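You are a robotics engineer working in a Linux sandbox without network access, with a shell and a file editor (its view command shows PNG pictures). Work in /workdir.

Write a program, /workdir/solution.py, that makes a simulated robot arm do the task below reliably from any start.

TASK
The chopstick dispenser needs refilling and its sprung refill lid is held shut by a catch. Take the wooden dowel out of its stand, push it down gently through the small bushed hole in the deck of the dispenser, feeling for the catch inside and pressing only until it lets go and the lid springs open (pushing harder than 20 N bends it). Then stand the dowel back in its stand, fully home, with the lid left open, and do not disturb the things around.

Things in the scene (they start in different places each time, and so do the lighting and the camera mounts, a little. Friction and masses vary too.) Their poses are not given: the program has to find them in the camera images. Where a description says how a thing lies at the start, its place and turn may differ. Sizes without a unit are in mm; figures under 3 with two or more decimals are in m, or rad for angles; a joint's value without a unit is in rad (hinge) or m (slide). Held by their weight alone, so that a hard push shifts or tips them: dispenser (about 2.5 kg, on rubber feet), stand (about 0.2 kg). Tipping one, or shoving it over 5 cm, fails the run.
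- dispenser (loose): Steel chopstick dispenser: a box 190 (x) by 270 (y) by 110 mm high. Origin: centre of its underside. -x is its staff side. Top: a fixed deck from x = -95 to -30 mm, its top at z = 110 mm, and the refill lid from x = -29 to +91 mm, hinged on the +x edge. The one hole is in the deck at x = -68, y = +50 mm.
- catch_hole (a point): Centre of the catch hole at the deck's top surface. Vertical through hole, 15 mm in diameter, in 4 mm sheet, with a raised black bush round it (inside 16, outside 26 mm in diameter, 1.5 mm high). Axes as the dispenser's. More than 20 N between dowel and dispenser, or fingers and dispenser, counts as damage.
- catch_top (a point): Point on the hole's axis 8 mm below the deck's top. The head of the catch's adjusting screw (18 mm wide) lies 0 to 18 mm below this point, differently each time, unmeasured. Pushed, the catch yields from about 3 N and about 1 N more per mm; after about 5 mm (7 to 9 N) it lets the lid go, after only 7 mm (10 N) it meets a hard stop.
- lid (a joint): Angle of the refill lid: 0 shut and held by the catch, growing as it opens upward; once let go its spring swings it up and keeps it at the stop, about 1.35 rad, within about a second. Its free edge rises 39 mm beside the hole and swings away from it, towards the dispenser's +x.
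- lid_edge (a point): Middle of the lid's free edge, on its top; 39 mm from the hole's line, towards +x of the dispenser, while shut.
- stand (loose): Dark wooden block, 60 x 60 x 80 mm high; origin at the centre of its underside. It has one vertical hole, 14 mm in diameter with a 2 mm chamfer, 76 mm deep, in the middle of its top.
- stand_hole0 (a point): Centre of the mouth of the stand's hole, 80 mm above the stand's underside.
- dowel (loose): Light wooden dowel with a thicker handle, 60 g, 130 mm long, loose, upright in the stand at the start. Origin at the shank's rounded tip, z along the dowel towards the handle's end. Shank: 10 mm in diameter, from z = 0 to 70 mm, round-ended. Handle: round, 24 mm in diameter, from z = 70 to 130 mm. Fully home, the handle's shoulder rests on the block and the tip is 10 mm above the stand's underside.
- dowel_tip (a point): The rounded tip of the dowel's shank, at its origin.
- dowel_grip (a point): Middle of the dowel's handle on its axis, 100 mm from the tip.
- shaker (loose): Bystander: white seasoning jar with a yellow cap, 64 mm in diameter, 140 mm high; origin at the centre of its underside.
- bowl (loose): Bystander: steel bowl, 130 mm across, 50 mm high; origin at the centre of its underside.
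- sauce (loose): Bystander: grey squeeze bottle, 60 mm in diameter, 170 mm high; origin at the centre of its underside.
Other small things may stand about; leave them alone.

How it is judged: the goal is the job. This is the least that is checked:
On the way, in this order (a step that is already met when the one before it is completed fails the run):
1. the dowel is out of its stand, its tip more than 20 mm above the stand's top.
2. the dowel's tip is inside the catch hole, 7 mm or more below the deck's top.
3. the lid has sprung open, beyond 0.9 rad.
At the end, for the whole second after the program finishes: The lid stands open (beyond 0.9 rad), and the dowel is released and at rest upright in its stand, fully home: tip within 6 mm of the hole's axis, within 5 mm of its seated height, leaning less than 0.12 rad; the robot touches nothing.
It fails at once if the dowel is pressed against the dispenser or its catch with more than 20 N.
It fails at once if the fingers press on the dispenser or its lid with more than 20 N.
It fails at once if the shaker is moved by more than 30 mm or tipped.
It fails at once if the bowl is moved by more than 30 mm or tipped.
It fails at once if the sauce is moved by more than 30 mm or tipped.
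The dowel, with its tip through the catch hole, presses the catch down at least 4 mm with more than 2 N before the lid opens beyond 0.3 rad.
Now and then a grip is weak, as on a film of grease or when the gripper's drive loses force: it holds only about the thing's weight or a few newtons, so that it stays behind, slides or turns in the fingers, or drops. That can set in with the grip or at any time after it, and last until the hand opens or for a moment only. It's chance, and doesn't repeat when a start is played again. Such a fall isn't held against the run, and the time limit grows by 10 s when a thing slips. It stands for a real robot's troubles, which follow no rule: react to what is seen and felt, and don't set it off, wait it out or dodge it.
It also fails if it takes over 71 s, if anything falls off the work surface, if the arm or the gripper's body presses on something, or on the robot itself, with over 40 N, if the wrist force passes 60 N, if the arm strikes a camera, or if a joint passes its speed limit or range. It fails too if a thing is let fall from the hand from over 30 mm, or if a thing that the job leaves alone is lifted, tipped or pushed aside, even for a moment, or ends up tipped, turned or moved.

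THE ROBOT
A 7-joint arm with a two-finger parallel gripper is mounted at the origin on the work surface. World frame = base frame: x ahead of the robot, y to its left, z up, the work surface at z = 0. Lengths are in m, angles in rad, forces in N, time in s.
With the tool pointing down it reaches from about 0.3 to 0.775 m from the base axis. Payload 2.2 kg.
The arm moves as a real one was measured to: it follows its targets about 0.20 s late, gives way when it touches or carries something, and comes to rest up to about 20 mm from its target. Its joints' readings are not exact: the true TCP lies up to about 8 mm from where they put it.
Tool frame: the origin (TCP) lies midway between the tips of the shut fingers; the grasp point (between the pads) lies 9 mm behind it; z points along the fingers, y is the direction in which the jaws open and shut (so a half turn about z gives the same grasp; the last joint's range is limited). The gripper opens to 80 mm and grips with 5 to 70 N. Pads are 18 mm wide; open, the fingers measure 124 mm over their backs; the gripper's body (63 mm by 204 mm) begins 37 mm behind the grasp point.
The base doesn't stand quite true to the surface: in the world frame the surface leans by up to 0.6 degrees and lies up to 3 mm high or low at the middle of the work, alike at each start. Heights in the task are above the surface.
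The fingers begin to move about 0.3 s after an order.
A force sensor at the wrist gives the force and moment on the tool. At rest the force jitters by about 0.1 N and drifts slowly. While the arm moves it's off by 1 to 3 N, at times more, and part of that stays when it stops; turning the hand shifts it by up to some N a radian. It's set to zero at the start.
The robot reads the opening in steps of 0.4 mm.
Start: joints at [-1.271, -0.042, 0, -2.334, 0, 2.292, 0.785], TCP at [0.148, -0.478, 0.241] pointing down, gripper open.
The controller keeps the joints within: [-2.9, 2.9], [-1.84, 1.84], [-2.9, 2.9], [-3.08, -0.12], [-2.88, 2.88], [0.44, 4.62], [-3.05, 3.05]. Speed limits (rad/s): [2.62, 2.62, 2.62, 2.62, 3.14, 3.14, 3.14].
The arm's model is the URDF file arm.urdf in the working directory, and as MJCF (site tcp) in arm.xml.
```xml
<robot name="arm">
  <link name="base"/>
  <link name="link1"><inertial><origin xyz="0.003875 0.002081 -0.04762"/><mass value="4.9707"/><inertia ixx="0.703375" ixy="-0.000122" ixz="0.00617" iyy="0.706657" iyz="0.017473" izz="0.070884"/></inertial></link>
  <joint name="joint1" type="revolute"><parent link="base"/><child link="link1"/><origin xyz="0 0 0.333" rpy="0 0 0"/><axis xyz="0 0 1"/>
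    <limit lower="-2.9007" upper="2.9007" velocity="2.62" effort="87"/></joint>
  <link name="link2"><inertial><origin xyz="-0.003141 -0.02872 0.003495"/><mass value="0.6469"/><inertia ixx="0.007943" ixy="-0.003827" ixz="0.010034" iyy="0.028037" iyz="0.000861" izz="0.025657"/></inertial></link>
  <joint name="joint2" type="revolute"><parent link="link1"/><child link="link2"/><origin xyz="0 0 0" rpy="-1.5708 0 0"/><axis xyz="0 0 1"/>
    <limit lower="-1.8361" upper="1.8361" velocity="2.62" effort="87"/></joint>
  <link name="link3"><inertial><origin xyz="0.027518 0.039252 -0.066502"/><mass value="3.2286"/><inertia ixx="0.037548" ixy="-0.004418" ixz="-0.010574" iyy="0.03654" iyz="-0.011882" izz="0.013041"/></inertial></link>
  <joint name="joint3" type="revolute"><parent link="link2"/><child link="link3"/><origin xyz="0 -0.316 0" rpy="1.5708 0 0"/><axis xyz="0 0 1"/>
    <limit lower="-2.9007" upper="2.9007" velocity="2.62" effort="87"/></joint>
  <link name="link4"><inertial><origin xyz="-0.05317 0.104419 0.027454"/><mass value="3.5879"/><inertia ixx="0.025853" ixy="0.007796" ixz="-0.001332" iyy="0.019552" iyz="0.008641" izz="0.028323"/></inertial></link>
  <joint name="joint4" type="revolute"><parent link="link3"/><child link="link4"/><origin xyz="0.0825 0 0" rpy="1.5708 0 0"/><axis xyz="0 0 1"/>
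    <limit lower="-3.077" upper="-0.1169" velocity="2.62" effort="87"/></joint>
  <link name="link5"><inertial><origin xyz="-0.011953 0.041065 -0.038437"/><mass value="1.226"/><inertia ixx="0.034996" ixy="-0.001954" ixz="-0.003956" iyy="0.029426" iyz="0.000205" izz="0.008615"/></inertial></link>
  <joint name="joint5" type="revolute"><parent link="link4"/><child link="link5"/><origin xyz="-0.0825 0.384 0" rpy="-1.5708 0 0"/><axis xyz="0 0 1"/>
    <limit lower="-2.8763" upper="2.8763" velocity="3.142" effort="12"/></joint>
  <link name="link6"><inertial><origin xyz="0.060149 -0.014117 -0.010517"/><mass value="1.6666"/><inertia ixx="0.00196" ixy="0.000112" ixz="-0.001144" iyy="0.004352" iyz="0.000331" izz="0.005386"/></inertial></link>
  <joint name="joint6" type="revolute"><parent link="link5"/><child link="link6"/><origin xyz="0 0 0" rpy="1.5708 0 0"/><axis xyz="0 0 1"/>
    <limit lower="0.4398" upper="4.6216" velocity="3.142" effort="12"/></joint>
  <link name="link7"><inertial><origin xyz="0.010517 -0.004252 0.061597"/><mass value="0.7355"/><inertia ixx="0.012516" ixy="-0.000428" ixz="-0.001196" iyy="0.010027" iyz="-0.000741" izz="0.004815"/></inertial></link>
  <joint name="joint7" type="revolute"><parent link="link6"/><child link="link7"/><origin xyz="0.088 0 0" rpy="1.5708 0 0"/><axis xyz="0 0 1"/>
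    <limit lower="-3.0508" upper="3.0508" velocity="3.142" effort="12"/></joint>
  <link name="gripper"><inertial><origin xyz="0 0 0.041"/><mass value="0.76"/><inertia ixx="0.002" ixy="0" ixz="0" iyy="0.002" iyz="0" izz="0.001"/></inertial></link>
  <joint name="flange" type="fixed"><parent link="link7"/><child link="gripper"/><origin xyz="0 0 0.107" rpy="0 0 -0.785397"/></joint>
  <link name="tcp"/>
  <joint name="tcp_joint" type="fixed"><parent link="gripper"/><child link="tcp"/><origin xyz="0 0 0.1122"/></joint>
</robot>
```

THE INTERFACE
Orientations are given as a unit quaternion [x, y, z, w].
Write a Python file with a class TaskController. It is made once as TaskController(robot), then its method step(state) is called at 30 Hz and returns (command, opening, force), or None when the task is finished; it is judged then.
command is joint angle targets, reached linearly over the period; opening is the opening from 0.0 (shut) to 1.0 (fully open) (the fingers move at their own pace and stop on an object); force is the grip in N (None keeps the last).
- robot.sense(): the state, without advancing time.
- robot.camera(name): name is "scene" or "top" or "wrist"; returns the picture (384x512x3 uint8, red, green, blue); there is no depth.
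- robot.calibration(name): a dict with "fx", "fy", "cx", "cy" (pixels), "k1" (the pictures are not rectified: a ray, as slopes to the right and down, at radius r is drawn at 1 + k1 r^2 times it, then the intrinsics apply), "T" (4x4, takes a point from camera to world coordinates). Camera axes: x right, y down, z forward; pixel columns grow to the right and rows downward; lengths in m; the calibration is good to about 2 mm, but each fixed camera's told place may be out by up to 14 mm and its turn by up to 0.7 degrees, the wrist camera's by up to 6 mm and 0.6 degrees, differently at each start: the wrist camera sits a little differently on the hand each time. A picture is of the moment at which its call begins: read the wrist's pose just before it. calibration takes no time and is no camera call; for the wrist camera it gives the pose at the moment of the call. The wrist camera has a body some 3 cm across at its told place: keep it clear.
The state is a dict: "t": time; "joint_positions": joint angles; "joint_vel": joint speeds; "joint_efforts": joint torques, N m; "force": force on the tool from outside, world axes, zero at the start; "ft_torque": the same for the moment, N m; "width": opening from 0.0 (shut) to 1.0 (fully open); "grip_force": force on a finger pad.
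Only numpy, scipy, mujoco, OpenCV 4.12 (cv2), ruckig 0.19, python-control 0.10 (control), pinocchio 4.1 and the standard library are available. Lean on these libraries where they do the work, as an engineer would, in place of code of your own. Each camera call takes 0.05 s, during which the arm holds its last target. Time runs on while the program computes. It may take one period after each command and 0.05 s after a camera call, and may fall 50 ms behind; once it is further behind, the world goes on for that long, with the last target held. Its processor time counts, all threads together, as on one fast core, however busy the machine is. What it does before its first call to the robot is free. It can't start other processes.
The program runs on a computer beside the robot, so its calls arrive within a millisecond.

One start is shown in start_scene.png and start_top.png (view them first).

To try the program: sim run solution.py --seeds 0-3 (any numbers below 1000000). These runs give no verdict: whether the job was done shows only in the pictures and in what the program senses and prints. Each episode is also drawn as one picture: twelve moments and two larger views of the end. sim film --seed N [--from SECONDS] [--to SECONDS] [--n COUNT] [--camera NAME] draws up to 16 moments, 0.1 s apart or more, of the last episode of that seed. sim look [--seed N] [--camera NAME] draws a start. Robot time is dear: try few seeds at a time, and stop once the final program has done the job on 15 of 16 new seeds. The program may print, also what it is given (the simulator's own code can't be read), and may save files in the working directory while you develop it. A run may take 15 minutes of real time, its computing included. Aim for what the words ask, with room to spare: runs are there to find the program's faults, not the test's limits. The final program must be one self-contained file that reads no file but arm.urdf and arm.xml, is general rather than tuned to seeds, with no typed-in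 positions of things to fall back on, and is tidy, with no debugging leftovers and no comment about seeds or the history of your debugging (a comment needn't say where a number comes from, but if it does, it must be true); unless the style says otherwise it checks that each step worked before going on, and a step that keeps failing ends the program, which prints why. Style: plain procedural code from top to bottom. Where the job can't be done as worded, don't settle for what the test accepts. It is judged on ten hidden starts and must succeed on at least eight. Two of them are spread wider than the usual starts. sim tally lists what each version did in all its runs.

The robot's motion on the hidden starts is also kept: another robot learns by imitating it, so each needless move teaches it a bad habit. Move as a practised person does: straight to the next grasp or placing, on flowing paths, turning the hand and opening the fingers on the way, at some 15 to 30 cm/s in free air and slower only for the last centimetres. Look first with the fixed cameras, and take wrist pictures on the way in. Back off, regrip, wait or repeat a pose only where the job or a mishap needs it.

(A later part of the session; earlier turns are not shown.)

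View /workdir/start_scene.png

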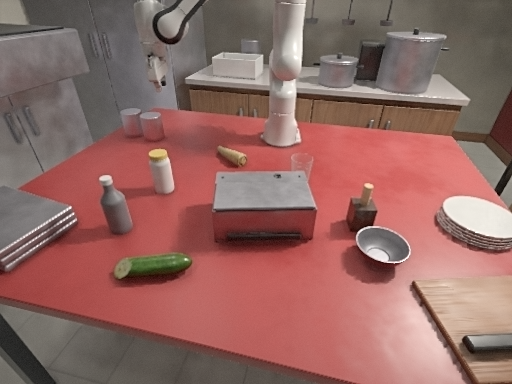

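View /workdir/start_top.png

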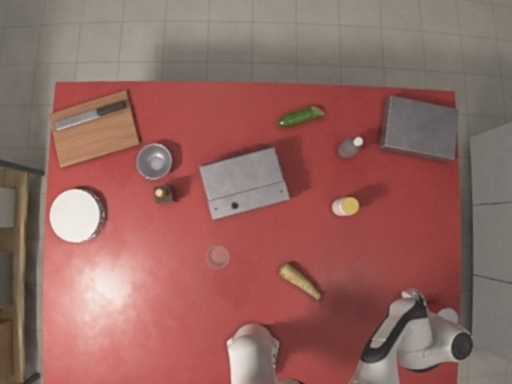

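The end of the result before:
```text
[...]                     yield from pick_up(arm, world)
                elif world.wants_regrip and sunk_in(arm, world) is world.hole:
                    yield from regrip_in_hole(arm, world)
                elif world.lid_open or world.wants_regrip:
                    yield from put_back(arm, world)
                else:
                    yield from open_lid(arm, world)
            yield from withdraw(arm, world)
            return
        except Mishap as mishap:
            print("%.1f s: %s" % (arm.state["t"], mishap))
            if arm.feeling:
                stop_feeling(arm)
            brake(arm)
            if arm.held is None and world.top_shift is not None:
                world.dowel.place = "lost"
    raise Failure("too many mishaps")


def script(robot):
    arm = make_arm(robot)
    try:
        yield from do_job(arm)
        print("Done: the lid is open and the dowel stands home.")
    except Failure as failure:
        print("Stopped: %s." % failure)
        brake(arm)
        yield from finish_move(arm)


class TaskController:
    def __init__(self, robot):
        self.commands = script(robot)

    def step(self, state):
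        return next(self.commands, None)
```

```bash
cd /workdir; cat > dev/a14.py <<'E'
import sys;sys.path.insert(0,'dev');from a7 import *
for d in sorted(glob.glob('data/run_*'))[2:]:
    R,P=load(d);m=R['mount'];w=NS(**R['world']);ev=R['ev']
    e=[i for i,x in enumerate(ev) if x[1]=='/open_lid']
    if not e: continue
    t1=ev[e[0]][0];t0=ev[e[0]-1][0];Y=[];D=[];prev=None
    for p in P:
        if t0<p[1]['t']<t1+.2 and p[0]=='wrist':
            v=mkview(p,m);y=S.lid_patch(w,v,v.yellow,.012,.035);Y.append([np.percentile(y,40),np.median(S.lid_patch(w,v,v.yellow,-.05,-.036))]);s=S.lid_shading(w,v)
            if prev is not None: D.append(np.abs(s-prev).mean())
            prev=s
    Y=np.array(Y);D=np.array(D);k=np.argmax(D>.03)
    print(d[-5:],'shut %.3f deck %.3f open %.3f'%(Y[:k,0].max(),Y[0,1],Y[-1,0]),'quiet %.3f'%D[:k-1].max(),(D[k-1:k+2]*1e3))
E
python3 dev/a14.py
```

```text
39520 shut 0.001 deck 0.001 open 0.144 quiet 0.009 [  5.3  80.7 622.1]
23880 shut 0.022 deck 0.022 open 0.140 quiet 0.008 [  4.1  53.9 543. ]
66842 shut 0.019 deck 0.018 open 0.160 quiet 0.009 [  7.  558.7 403. ]
64436 shut 0.016 deck 0.016 open 0.140 quiet 0.014 [  4.3  48.3 534.9]
85893 shut 0.010 deck 0.010 open 0.140 quiet 0.011 [ 20.1 166.6 584.3]
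29576 shut 0.036 deck 0.037 open 0.146 quiet 0.010 [ 28.7  64.7 618.4]
31436 shut 0.023 deck 0.022 open 0.130 quiet 0.009 [ 24.3 132.  547.8]
98282 shut 0.016 deck 0.017 open 0.136 quiet 0.014 [ 20.5 255.2 593.7]
90114 shut 0.014 deck 0.014 open 0.142 quiet 0.010 [ 13.8  73.4 647.7]
15741 shut 0.024 deck 0.024 open 0.122 quiet 0.006 [  4.4  43.4 306.9]
27304 shut 0.010 deck 0.010 open 0.136 quiet 0.014 [23.2 32.6 15.3]
06746 shut 0.010 deck 0.010 open 0.125 quiet 0.012 [ 9.1 44.5  8.3]
16089 shut 0.010 deck 0.010 open 0.139 quiet 0.012 [ 21.6 330.5 433.8]
44653 shut 0.036 deck 0.037 open 0.155 quiet 0.010 [ 13.5 180.8 666.5]
70334 shut 0.024 deck 0.024 open 0.123 quiet 0.006 [  3.8  44.8 407.3]
99630 shut 0.006 deck 0.006 open 0.129 quiet 0.009 [  7.4  40.2 360.9]
53419 shut 0.005 deck 0.005 open 0.132 quiet 0.008 [ 11.2 156.  571.8]
59918 shut 0.000 deck 0.000 open 0.132 quiet 0.007 [ 27.9 243.5 408.1]
76709 shut 0.002 deck 0.003 open 0.142 quiet 0.012 [  7.  207.  758.2]
40274 shut 0.020 deck 0.020 open 0.121 quiet 0.016 [  5.5  47.6 435.9]
51876 shut 0.016 deck 0.016 open 0.137 quiet 0.008 [  3.4  33.7 118.4]
07580 shut 0.012 deck 0.012 open 0.143 quiet 0.010 [ 11.8  70.4 561.9]
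74108 shut 0.028 deck 0.029 open 0.142 quiet 0.020 [ 20.   68.5 442.5]
```

```bash
cd /workdir && ls . dev && cat -n solution.py | sed -n 1,520p
```

```bash
cd /workdir && cat -n solution.py | sed -n 521,1100p
```

```text
.:
arm.urdf
arm.xml
data
dev
pics
solution.py
start_scene.png
start_top.png

dev:
a1.py
a10.py
a11.py
a12.py
a13.py
a14.py
a2.py
a3.py
a4.py
a5.py
a6.py
a7.py
a8.py
a9.py
ed.py
exp1.py
exp2.py
exp3.py
f1.py
f2.py
f3.py
grab.py
m.py
motion.py
off.py
rec.py
show.py
sum.py
t1.py
t2.py
t3.py
t4.py
vis.py
     1	"""Open the chopstick dispenser's lid with the dowel, then stand the dowel back.
     2	
     3	The top camera gives the rough layout, the wrist camera refines each place on the way in
     4	and watches the dowel in the fingers, and the force sensor ends each push.
     5	Every function that takes robot time is a generator that yields one command per period.
     6	Lengths are in m, angles in rad, forces in N.
     7	"""
     8	from collections import deque
     9	from types import SimpleNamespace
    10	
    11	import cv2
    12	import mujoco
    13	import numpy as np
    14	import ruckig
    15	from scipy.spatial.transform import Rotation
    16	
    17	# The things.
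    18	UP = np.array([0.0, 0.0, 1.0])
    19	DOWEL_LENGTH = 0.130
    20	SHANK_LENGTH = 0.070
    21	SHANK_RADIUS = 0.0049
    22	HANDLE_RADIUS = 0.01165  # as it looks: the handle is faceted
    23	STAND_HEIGHT = 0.080
    24	DECK_HEIGHT = 0.110
    25	BUSH_HEIGHT = 0.0015
    26	BUSH_RADIUS = 0.0131
    27	BOX_HALF = np.array([0.095, 0.135])
    28	HOLE_ON_BOX = np.array([-0.068, 0.050])
    29	HINGE_X, LID_LENGTH, LID_STOP = 0.091, 0.120, 1.35
    30	CATCH_DEEPEST = 0.033
    31	
    32	# The way of working.
    33	GRIP_HEIGHT = 0.107
    34	GRIP_FORCE = 50.0
    35	TRAVEL_SPEED = 0.28
    36	TURN_SPEED = np.array([1.0, 0.5, 0.5])
    37	APPROACH_OPENING = 0.68
    38	PRESS_LIMIT = 13.5
    39	SEAT_FORCE = 2.5
    40	ROOM = 0.025
    41	MAX_MISHAPS = 6
    42	
    43	# The hand, in the tool frame.
    44	GRASP_POINT = np.array([0.0, 0.0, -0.009])
    45	FLANGE = np.array([0.0, 0.0, -0.1122])
    46	MOMENT_CENTRE = np.array([0.0, 0.0, -0.2192])
    47	FULL_WIDTH = 0.080
    48	PALM_DEPTH = 0.037
    49	PAD_EDGES = 1e-3 * np.array([  # one pad when fully open: from, to, outward
    50	    [[8.7, 41.5, -3.3], [8.7, 47.0, -3.3], [0, 0, 1]],
    51	    [[-8.7, 41.5, -17.2], [-8.7, 47.0, -17.2], [-1, 0, 0]],
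    52	    [[-8.7, 40.0, -9.5], [-8.7, 40.0, -15.5], [0, -1, 0]],
    53	    [[6.0, 48.2, -17.2], [-7.0, 48.2, -17.2], [0, 1, 0]]])
    54	
    55	# The arm's own controller: springs and dampers on the joints and on the flange.
    56	PERIOD = 1 / 30
    57	PICTURE_TIME = 0.05
    58	DELAY = 0.095
    59	JOINT_STIFFNESS = np.array([40, 30, 50, 25, 35, 25, 10.0])
    60	JOINT_DAMPING = np.array([5.8, 7.7, 6.5, 6.4, 3.8, 2.6, 1.8])
    61	JOINT_FRICTION = np.array([0.79, 1.09, 0.80, 0.85, 0.55, 0.61, 0.36])
    62	FLANGE_STIFFNESS = np.array([400, 400, 400, 15, 15, 15.0])
    63	FLANGE_DAMPING = np.array([37, 37, 37, 2, 2, 2.0])
    64	JOINT_OFFSET = 1e-3 * np.array([0, 6.9, 4.3, 3.4, 24.2, -15.0, -7.1])  # true angle less reading, as measured
    65	UNMODELLED_WEIGHT = 3.5
    66	FEEL_STIFFNESS = 800.0
    67	JOINT_LOW = np.array([-2.9, -1.84, -2.9, -3.08, -2.88, 0.44, -3.05]) + 0.05
    68	JOINT_HIGH = np.array([2.9, 1.84, 2.9, -0.12, 2.88, 4.62, 3.05]) - 0.05
    69	EASY_JOINT_SPEED = 1.6
    70	MAX_JOINT_STEP = 2.3 * PERIOD
    71	INNER_REACH, OUTER_REACH = 0.35, 0.82
    72	MODEL = mujoco.MjModel.from_xml_path("arm.xml")
    73	DATA = mujoco.MjData(MODEL)
    74	
    75	
    76	class Mishap(Exception):
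    77	    """A step went wrong, and the job can be taken up again."""
    78	
    79	
    80	class Failure(Exception):
    81	    """The job cannot go on."""
    82	
    83	
    84	# ---------------------------------------------------------------- geometry
    85	
    86	def unit(v):
    87	    return v / (np.linalg.norm(v, axis=-1, keepdims=True) + 1e-12)
    88	
    89	
    90	def dot(a, b):
    91	    return (a * b).sum(-1, keepdims=True)
    92	
    93	
    94	def ramp(value, zero, one):
    95	    return np.clip((value - zero) / (one - zero), 0, 1)
    96	
    97	
    98	def span(half, step):
    99	    return step * np.arange(-round(half / step), round(half / step) + 1)
   100	
   101	
   102	def grid(*axes):
   103	    return np.stack(np.meshgrid(*axes, indexing="ij"), -1).reshape(-1, len(axes))
   104	
   105	
   106	def at_height(xy, z):
   107	    return np.concatenate([xy, np.broadcast_to(z, np.shape(xy)[:-1])[..., None]], -1)
   108	
   109	
   110	def turned(xy, yaw):
   111	    return xy @ np.array([[np.cos(yaw), np.sin(yaw)], [-np.sin(yaw), np.cos(yaw)]])
   112	
   113	
   114	def moved(pose, points):
   115	    return points @ pose[:3, :3].T + pose[:3, 3]
   116	
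   117	
   118	def level_distance(a, b):
   119	    return np.linalg.norm(a[:2] - b[:2])
   120	
   121	
   122	def hand_axes(angles):
   123	    """Tool axes for (yaw, pitch, roll); with no pitch or roll the fingers point down."""
   124	    return Rotation.from_euler("ZYX", np.add(angles, [0, 0, np.pi])).as_matrix()
   125	
   126	
   127	def hand_angles(axes):
   128	    return Rotation.from_matrix(axes * [1, -1, -1]).as_euler("ZYX")
   129	
   130	
   131	# ---------------------------------------------------------------- moving the arm
   132	
   133	def kinematics(q):
   134	    DATA.qpos[:] = q + JOINT_OFFSET
   135	    mujoco.mj_kinematics(MODEL, DATA)
   136	    mujoco.mj_comPos(MODEL, DATA)
   137	    pose = np.eye(4)
   138	    pose[:3, :3] = DATA.site("tcp").xmat.reshape(3, 3)
   139	    pose[:3, 3] = DATA.site("tcp").xpos
   140	    jacobian = np.zeros((6, 7))
   141	    mujoco.mj_jacSite(MODEL, DATA, jacobian[:3], jacobian[3:], MODEL.site("tcp").id)
   142	    return pose, jacobian
   143	
   144	
   145	def solve_joints(position, angles, q):
   146	    """Joints near q for a tool pose; the spare freedom keeps the elbow in the plane that the hand leans in."""
   147	    axes = hand_axes(angles)
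   148	    posture = np.eye(7)[2] * (axes[:2, 2] @ turned(unit(position[:2]), np.pi / 2))
   149	    weight = 1e-5 * np.diag([0, 0, 1, 0, 1, 0, 0])
   150	    for _ in range(15):
   151	        pose, jacobian = kinematics(q)
   152	        error = np.r_[position - pose[:3, 3], Rotation.from_matrix(axes @ pose[:3, :3].T).as_rotvec()]
   153	        change = np.linalg.solve(jacobian.T @ jacobian + weight + 1e-5 * np.eye(7),
   154	                                 jacobian.T @ error + weight @ (posture - q))
   155	        q = np.clip(q + np.clip(change, -0.3, 0.3), JOINT_LOW, JOINT_HIGH)
   156	        if np.abs(change).max() < 1e-6:
   157	            break
   158	    return q
   159	
   160	
   161	def round_the_base(xy):
   162	    """Bow a straight path outwards where it would pass too near the robot's base."""
   163	    radius = np.linalg.norm(xy)
   164	    return xy * (1 + max(INNER_REACH - radius, 0) ** 2 / 0.24 / radius)
   165	
   166	
   167	def plan_leg(when, start, goal, speed, accel, jerk, end_speed=0.0, duration=None):
   168	    order = ruckig.InputParameter(len(goal))
   169	    order.current_position, order.current_velocity, order.current_acceleration = start
   170	    order.target_position, order.target_velocity = goal, [end_speed] * len(goal)
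   171	    order.max_velocity, order.max_acceleration, order.max_jerk = speed, accel, jerk
   172	    order.minimum_duration = duration
   173	    path = ruckig.Trajectory(len(goal))
   174	    try:
   175	        order.synchronization = ruckig.Synchronization.Phase
   176	        ruckig.Ruckig(len(goal)).calculate(order, path)
   177	    except ruckig.RuckigError:
   178	        order.synchronization, order.minimum_duration = ruckig.Synchronization.No, None
   179	        ruckig.Ruckig(len(goal)).calculate(order, path)
   180	    return SimpleNamespace(path=path, start=when, end=when + path.duration, goal=np.array(goal))
   181	
   182	
   183	def along(leg, t):
   184	    """Position, speed and acceleration of a leg at time t."""
   185	    return np.array(leg.path.at_time(max(t - leg.start, 0.0)))
   186	
   187	
   188	def at_rest(values):
   189	    ones = np.ones(len(values))
   190	    return plan_leg(0.0, (values, 0 * ones, 0 * ones), values, ones, ones, ones)
   191	
   192	
   193	def make_arm(robot):
   194	    """The arm follows two legs at once: one across (x, y, yaw, pitch, roll), one in height."""
   195	    state = robot.sense()
   196	    q = np.array(state["joint_positions"])
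   197	    pose = kinematics(q)[0]
   198	    return SimpleNamespace(
   199	        robot=robot, state=state, pose=pose, q=q, target=q, mount=None, held=None, opening=1.0,
   200	        across=at_rest(np.r_[pose[:2, 3], hand_angles(pose[:3, :3])]), height=at_rest(pose[2:3, 3]),
   201	        clock=state["t"], history=deque([(state["t"], q)], maxlen=12), wrenches=deque(maxlen=7),
   202	        trim=np.zeros(7), pace=1.0, feeling=False, blocked=0.0, pictured=0.0)
   203	
   204	
   205	def go_across(arm, xy, angles, duration=None):
   206	    arm.clock = max(arm.clock, arm.state["t"] + DELAY - PERIOD)
   207	    start = along(arm.across, arm.clock)
   208	    share = np.maximum(np.abs(unit(xy - start[0, :2])), 0.5)
   209	    arm.across = plan_leg(arm.clock, start, np.r_[xy, angles], arm.pace * np.r_[TRAVEL_SPEED * share, TURN_SPEED],
   210	                          [0.6, 0.6, 2.5, 1.5, 1.5], [2.5, 2.5, 10, 6, 6], duration=duration)
   211	
   212	
   213	def go_height(arm, z, speed=0.2, end_speed=0.0, duration=None):
   214	    arm.clock = max(arm.clock, arm.state["t"] + DELAY - PERIOD)
   215	    arm.height = plan_leg(arm.clock, along(arm.height, arm.clock), [z], [min(speed, 0.2 * arm.pace)], [0.6], [3.5], end_speed, duration)
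   216	
   217	
   218	def braking_leg(leg, when):
   219	    order = ruckig.InputParameter(len(leg.goal))
   220	    order.control_interface, order.synchronization = ruckig.ControlInterface.Velocity, ruckig.Synchronization.No
   221	    order.current_position, order.current_velocity, order.current_acceleration = along(leg, when)
   222	    order.max_acceleration, order.max_jerk = [1.2] * len(leg.goal), [12.0] * len(leg.goal)
   223	    path = ruckig.Trajectory(len(leg.goal))
   224	    ruckig.Ruckig(len(leg.goal)).calculate(order, path)
   225	    return SimpleNamespace(path=path, start=when, end=when + path.duration, goal=np.array(path.at_time(path.duration)[0]))
   226	
   227	
   228	def brake(arm):
   229	    arm.across, arm.height = braking_leg(arm.across, arm.clock), braking_leg(arm.height, arm.clock)
   230	
   231	
   232	def stop_feeling(arm):
   233	    """End a push and hold the height at which the hand now is."""
   234	    arm.feeling, arm.blocked = False, 0.0
   235	    arm.height = at_rest(arm.pose[2:3, 3])
   236	    arm.q = planned_joints(arm, arm.clock)
   237	    arm.history = deque([(arm.clock, arm.q)], maxlen=12)
   238	
   239	
   240	def planned_height(arm):
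   241	    return along(arm.height, arm.clock)[0, 0]
   242	
   243	
   244	def planned_joints(arm, t):
   245	    across = along(arm.across, t)[0]
   246	    return solve_joints(np.r_[round_the_base(across[:2]), along(arm.height, t)[0]], across[2:], arm.q)
   247	
   248	
   249	def servo(arm, lead):
   250	    """The command that makes the soft, late, sticking arm follow its legs.
   251	
   252	    While feeling, the hand is held on its vertical line but yields along it like a spring.
   253	    """
   254	    now, q, dt = arm.state["t"], arm.state["joint_positions"], 0.02
   255	    arm.clock = max(arm.clock, now + DELAY + lead)
   256	    arm.q, soon, later = [planned_joints(arm, arm.clock + k * dt) for k in range(3)]
   257	    speed, accel = (soon - arm.q) / dt, (later - 2 * soon + arm.q) / dt**2
   258	    arm.history.append((arm.clock, arm.q))
   259	    times, joints = zip(*arm.history)
   260	    error = np.array([np.interp(now, times, joint) for joint in np.transpose(joints)]) - q
   261	
   262	    pose, jacobian = kinematics(q)
   263	    arm.blocked = max(-jacobian[2] @ error, 0.0) if arm.feeling else 0.0
   264	    give = np.linalg.pinv(jacobian)[:, 2] * arm.blocked
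   265	    error += give
   266	    flange = jacobian.copy()
   267	    flange[:3] += np.cross(jacobian[3:].T, pose[:3, :3] @ FLANGE).T
   268	    stiffness = np.diag(JOINT_STIFFNESS) + flange.T * FLANGE_STIFFNESS @ flange
   269	    damping = np.diag(JOINT_DAMPING) + flange.T * FLANGE_DAMPING @ flange
   270	    inertia = np.zeros(7)
   271	    mujoco.mj_makeM(MODEL, DATA)
   272	    mujoco.mj_mulM(MODEL, DATA, inertia, accel)
   273	
   274	    arm.trim += 3.0 * PERIOD * stiffness @ np.clip(error, -0.004, 0.004)
   275	    arm.trim = np.clip(arm.trim, -JOINT_FRICTION, JOINT_FRICTION)
   276	    friction = 0.9 * JOINT_FRICTION * np.tanh(speed / 0.006 + np.clip(error / 0.001, -2, 2))
   277	    torque = (inertia + damping @ speed + friction + arm.trim + UNMODELLED_WEIGHT * flange[2]
   278	              - FEEL_STIFFNESS * arm.blocked * jacobian[2])
   279	    target = arm.q + give + 0.5 * np.clip(error, -0.01, 0.01) + np.linalg.solve(stiffness, torque)
   280	    arm.target = np.clip(np.clip(target, arm.target - MAX_JOINT_STEP, arm.target + MAX_JOINT_STEP),
   281	                         JOINT_LOW, JOINT_HIGH)
   282	    return arm.target, arm.opening, GRIP_FORCE
   283	
   284	
   285	def read_state(arm):
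   286	    arm.state = arm.robot.sense()
   287	    arm.pose = kinematics(arm.state["joint_positions"])[0]
   288	
   289	
   290	def advance(arm, picture_gap=np.inf):
   291	    """Let one period pass; returns a wrist view if one was due, else None."""
   292	    due = arm.state["t"] + PERIOD - arm.pictured >= picture_gap
   293	    yield servo(arm, PICTURE_TIME / 2 if due else 0.0)
   294	    read_state(arm)
   295	    arm.wrenches.append(np.r_[arm.state["force"], arm.state["ft_torque"]])
   296	    return take_view(arm, "wrist") if due else None
   297	
   298	
   299	def wait(arm, seconds):
   300	    until = arm.state["t"] + seconds
   301	    while arm.state["t"] < until:
   302	        yield from advance(arm)
   303	
   304	
   305	def finish_move(arm):
   306	    yield from wait(arm, max(arm.across.end, arm.height.end) - arm.state["t"])
   307	
   308	
   309	# ---------------------------------------------------------------- pictures
   310	
   311	def take_view(arm, name):
   312	    """A picture's colour layers, with the camera's calibration and the tool pose of that moment."""
   313	    read_state(arm)
   314	    view = SimpleNamespace(cal=dict(arm.robot.calibration(name)), pose=arm.pose)
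   315	    if name == "wrist":
   316	        arm.pictured = arm.state["t"]
   317	        if arm.mount is not None:
   318	            view.cal["T"] = arm.pose @ arm.mount
   319	    r, g, b = cv2.split(cv2.GaussianBlur(arm.robot.camera(name).astype(np.float32) + 1, (0, 0), 0.6))
   320	    view.red, view.yellow, view.light = (r - g) / (r + g), (g - b) / (g + b), (r + g + b) / 3
   321	    view.wood_by_light = 2.0 * (g - b) + 0.25 * g
   322	    view.wood_by_hue = (g - b) * (1 + 300 / (g + b + 20)) + 0.25 * g
   323	    read_state(arm)
   324	    return view
   325	
   326	
   327	def light_wood(view):
   328	    return (ramp(view.yellow, 0.04, 0.08) * ramp(view.red, 0.02, 0.06) * ramp(view.red, 0.24, 0.18)
   329	            * ramp(view.light, 70, 110))
   330	
   331	
   332	def project(cal, points):
   333	    seen = (points - cal["T"][:3, 3]) @ cal["T"][:3, :3]
   334	    ray = seen[..., :2] / np.maximum(seen[..., 2:], 1e-3)
   335	    stretch = 1 + cal["k1"] * np.minimum(dot(ray, ray), 2.0)
   336	    return ray * stretch * [cal["fx"], cal["fy"]] + [cal["cx"], cal["cy"]]
   337	
   338	
   339	def in_picture(view, pixels, margin):
   340	    return np.all((pixels > margin) & (pixels < np.array(view.light.shape[::-1]) - 1 - margin), axis=-1)
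   341	
   342	
   343	def sample(layer, pixels):
   344	    rows = np.asarray(pixels, np.float32).reshape(-1, pixels.shape[-2], 2)
   345	    return cv2.remap(layer, rows, None, cv2.INTER_LINEAR, borderMode=cv2.BORDER_REPLICATE).reshape(pixels.shape[:-1])
   346	
   347	
   348	def search_outline(view, layer, outline, candidates):
   349	    """The candidate whose outline best encloses something that is high in the layer.
   350	
   351	    An outline maps rows of parameters to points on an edge and points just outside them.
   352	    """
   353	    edge, outside = [project(view.cal, points) for points in outline(candidates)]
   354	    normal = 2.5 * unit(outside - edge)
   355	    drop = sample(layer, edge - normal) - sample(layer, edge + normal)
   356	    return candidates[np.clip(drop, -35, 35).mean(1).argmax()]
   357	
   358	
   359	def fit_outline(view, layer, outline, start, prior, spread, first_reach=6):
   360	    """Pull an outline onto the picture's edges; returns its parameters and the share that fits."""
   361	    x, spread = np.array(start, float), np.array(spread)
   362	    for reach in (first_reach, first_reach / 2, 3):
   363	        edge, outside = outline(np.vstack([x, x + 0.01 * np.diag(spread)]))
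   364	        pixels = project(view.cal, edge)
   365	        normal = unit(project(view.cal, outside[0]) - pixels[0])
   366	        slope = ((pixels[1:] - pixels[0]) * normal).sum(-1).T / 0.01
   367	        across = span(reach + 1, 0.25)
   368	        profile = sample(layer, pixels[0][:, None] + across[:, None] * normal[:, None])
   369	        drop = profile[:, :-8] - profile[:, 8:]
   370	        offset = across[4:-4][drop.argmax(1)]
   371	        found = (drop.max(1) > 8) & (np.abs(offset) < reach) & in_picture(view, pixels[0], 3)
   372	        weight = found * 1.0
   373	        for tolerance in (max(reach, 4.0), max(reach / 2, 2.0), 1.5, 1.0, 1.0):
   374	            change = np.linalg.solve(slope.T * weight @ slope + np.eye(len(x)),
   375	                                     slope.T * weight @ offset + (prior - x) / spread)
   376	            miss = offset - slope @ change
   377	            weight = found / (1 + (miss / tolerance) ** 2) ** 2
   378	        x += change * spread
   379	    return x, np.mean(found & (np.abs(miss) < 1.5))
   380	
   381	
   382	def dowel_outline(tip, axis, lens, low, high):
   383	    """Outlines of dowels (rows of tip and axis) between two heights above the tip."""
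   384	    tip, axis = tip[:, None], axis[:, None]
   385	    lens_height = dot(lens - tip, axis)
   386	    toward = lens - tip - lens_height * axis
   387	    near = unit(toward)
   388	    side = np.cross(axis, near)
   389	    edges, outwards = [], []
   390	
   391	    def limb(radius):
   392	        return np.arccos(np.minimum(radius / dot(toward, near), 0.9))
   393	
   394	    for radius, first, last in ((SHANK_RADIUS, 0.007, 0.043), (HANDLE_RADIUS, 0.073, 0.127)):
   395	        heights = np.linspace(first, last, 9)
   396	        heights = heights[(heights > low) & (heights < high), None]
   397	        for sign in (-1, 1):
   398	            out = np.cos(limb(radius)) * near + sign * np.sin(limb(radius)) * side + 0 * heights
   399	            edges.append(tip + heights * axis + radius * out)
   400	            outwards.append(out)
   401	
   402	    beside_shank = np.outer([-1, 1], [0.5, 0.6, 0.7, 0.8, 0.9]).ravel()
   403	    for height, facing, share in ((SHANK_LENGTH, -1, beside_shank), (DOWEL_LENGTH, 1, span(0.9, 0.15))):
   404	        if low <= height <= high:
   405	            angle = np.where(facing * (lens_height - height) > 0,
   406	                             np.pi + share[:, None] * (np.pi - limb(HANDLE_RADIUS)),
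   407	                             share[:, None] * limb(HANDLE_RADIUS))
   408	            radial = np.cos(angle) * near + np.sin(angle) * side
   409	            edges.append(tip + height * axis + HANDLE_RADIUS * radial)
   410	            out = unit(np.cross(np.cross(axis, radial), edges[-1] - lens))
   411	            outwards.append(out * np.sign(dot(out, radial + facing * axis)))
   412	
   413	    if low <= 0:
   414	        centre = tip + SHANK_RADIUS * axis
   415	        sight = unit(centre - lens)
   416	        angle = span(1.2, 0.3)[:, None]
   417	        outwards.append(np.sin(angle) * side - np.cos(angle) * unit(axis - dot(axis, sight) * sight))
   418	        edges.append(centre + SHANK_RADIUS * outwards[-1])
   419	    edge = np.concatenate(edges, 1)
   420	    return edge, edge + 0.001 * np.concatenate(outwards, 1)
   421	
   422	
   423	# ---------------------------------------------------------------- the layout, from above
   424	
   425	CELL = 0.003
   426	PLAN = np.stack(np.meshgrid(np.arange(0, 0.95, CELL), np.arange(-0.78, 0.78, CELL), indexing="ij"), -1)
   427	
   428	
   429	def plan_pixels(view, z):
   430	    return project(view.cal, at_height(PLAN, z))
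   431	
   432	
   433	def ring_mean(plan, inner, outer):
   434	    distance = np.hypot(*np.meshgrid(span(outer, CELL), span(outer, CELL)))
   435	    kernel = ((distance >= inner) & (distance <= outer)).astype(np.float32)
   436	    return cv2.filter2D(plan, -1, kernel / kernel.sum())
   437	
   438	
   439	def peak(score):
   440	    return PLAN[np.unravel_index(score.argmax(), score.shape)], score.max()
   441	
   442	
   443	def find_dispenser(view, grey):
   444	    """Hole place and yaw: a dark spot on grey, with the box's rectangle lying right round it."""
   445	    deck = plan_pixels(view, DECK_HEIGHT)
   446	    light = sample(view.light, deck)
   447	    spots = ((1 - ring_mean(light, 0, 0.009) / ring_mean(light, 0.017, 0.024))
   448	             * ring_mean(sample(grey, deck), 0.017, 0.024))
   449	    rim = np.vstack([grid(span(1, 0.1), [-1, 1]), grid([-1, 1], span(1, 0.1))])
   450	    yaws = np.radians(np.arange(-180, 180))
   451	    borders = [np.array([turned(rim * (BOX_HALF + margin) - HOLE_ON_BOX, yaw) for yaw in yaws])
   452	               for margin in (-0.007, 0.007)]
   453	    options = []
   454	    for _ in range(6):
   455	        hole, darkness = peak(spots)
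   456	        spots[np.linalg.norm(PLAN - hole, axis=-1) < 0.03] = 0
   457	        inside, outside = [sample(grey, project(view.cal, at_height(hole + border, DECK_HEIGHT))).mean(1)
   458	                           for border in borders]
   459	        options.append((darkness * (inside - outside).max(), hole, yaws[(inside - outside).argmax()]))
   460	    score, hole, yaw = max(options, key=lambda option: option[0])
   461	    if score < 0.15:
   462	        raise Failure("the dispenser is not to be seen from above")
   463	    return hole, yaw
   464	
   465	
   466	def find_stand(view):
   467	    """A small disc of light wood over darker brown, with the table round it."""
   468	    block, end = plan_pixels(view, STAND_HEIGHT), plan_pixels(view, 0.140)
   469	    wood = sample(light_wood(view), end)
   470	    brown = sample(ramp(view.red, 0.28, 0.20) * ramp(view.red, 0.02, 0.06), block)
   471	    table = sample(ramp(view.red, 0.10, 0.20) * ramp(view.yellow, 0.08, 0.04), block)
   472	    contrast = 1 - ring_mean(sample(view.light, block), 0.016, 0.029) / ring_mean(sample(view.light, end), 0, 0.011)
   473	    place, score = peak((ring_mean(wood, 0, 0.012) - ring_mean(wood, 0.025, 0.05)) * ramp(contrast, 0.1, 0.4)
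   474	                        * ring_mean(brown, 0.016, 0.029) * ring_mean(table, 0.05, 0.075)
   475	                        * (np.linalg.norm(PLAN, axis=-1) < OUTER_REACH))
   476	    if score < 0.2:
   477	        raise Failure("the dowel is not to be seen in its stand")
   478	    return place
   479	
   480	
   481	def find_bystanders(view, grey):
   482	    """Rows of x, y, radius and height for the shaker, the sauce bottle and the bowl."""
   483	    yellow = ramp(view.yellow, 0.12, 0.2) * ramp(view.red, 0.14, 0.09) * ramp(view.light, 100, 130)
   484	    cap = sample(yellow, plan_pixels(view, 0.140))
   485	    shaker = ring_mean(cap, 0, 0.027) - ring_mean(cap, 0.035, 0.045)
   486	    top = plan_pixels(view, 0.170)
   487	    light, body = sample(view.light, top), sample(grey, plan_pixels(view, 0.100))
   488	    sauce = (ramp(1 - ring_mean(light, 0.018, 0.026) / ring_mean(light, 0, 0.011), 0, 0.6)
   489	             * ring_mean(sample(grey, top), 0, 0.011)
   490	             * ring_mean(body, 0, 0.026) * (1 - ring_mean(body, 0.045, 0.06)) ** 2)
   491	    steel = sample(grey, plan_pixels(view, 0.050))
   492	    bowl = ring_mean(steel, 0.03, 0.06) - ring_mean(steel, 0.07, 0.08)
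   493	    return np.array([[*peak(shaker)[0], 0.032, 0.140], [*peak(sauce)[0], 0.030, 0.170], [*peak(bowl)[0], 0.065, 0.050]])
   494	
   495	
   496	def survey(arm):
   497	    top = take_view(arm, "top")
   498	    grey = ramp(top.red, 0.14, 0.07) * ramp(top.red, -0.12, -0.06) * ramp(np.abs(top.yellow), 0.10, 0.06)
   499	    hole, box_yaw = find_dispenser(top, grey)
   500	    mouth = np.r_[find_stand(top), STAND_HEIGHT]
   501	    return SimpleNamespace(
   502	        first_view=top, hole=np.r_[hole, DECK_HEIGHT + BUSH_HEIGHT], box_yaw=box_yaw, mouth=mouth,
   503	        bystanders=find_bystanders(top, grey), top_shift=None, lid_open=False, wants_regrip=False,
   504	        dowel=dowel_at_home(mouth, doubt=0.056))
   505	
   506	
   507	def dowel_at(tip, axis, place, doubt=0.006):
   508	    """A dowel that is not in the hand; its place is "stand", "hole", "lying" or "lost"."""
   509	    return SimpleNamespace(tip=tip, axis=axis, place=place, doubt=doubt)
   510	
   511	
   512	def dowel_at_home(mouth, doubt=0.006):
   513	    return dowel_at(mouth - SHANK_LENGTH * UP, UP, "stand", doubt)
   514	
   515	
   516	def correct_layout(world, shift):
   517	    """Carry the top camera's error, once it is known at the stand, over to the other things."""
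   518	    world.top_shift = shift
   519	    world.hole = world.hole + shift
   520	    world.bystanders[:, :2] += shift[:2]
```

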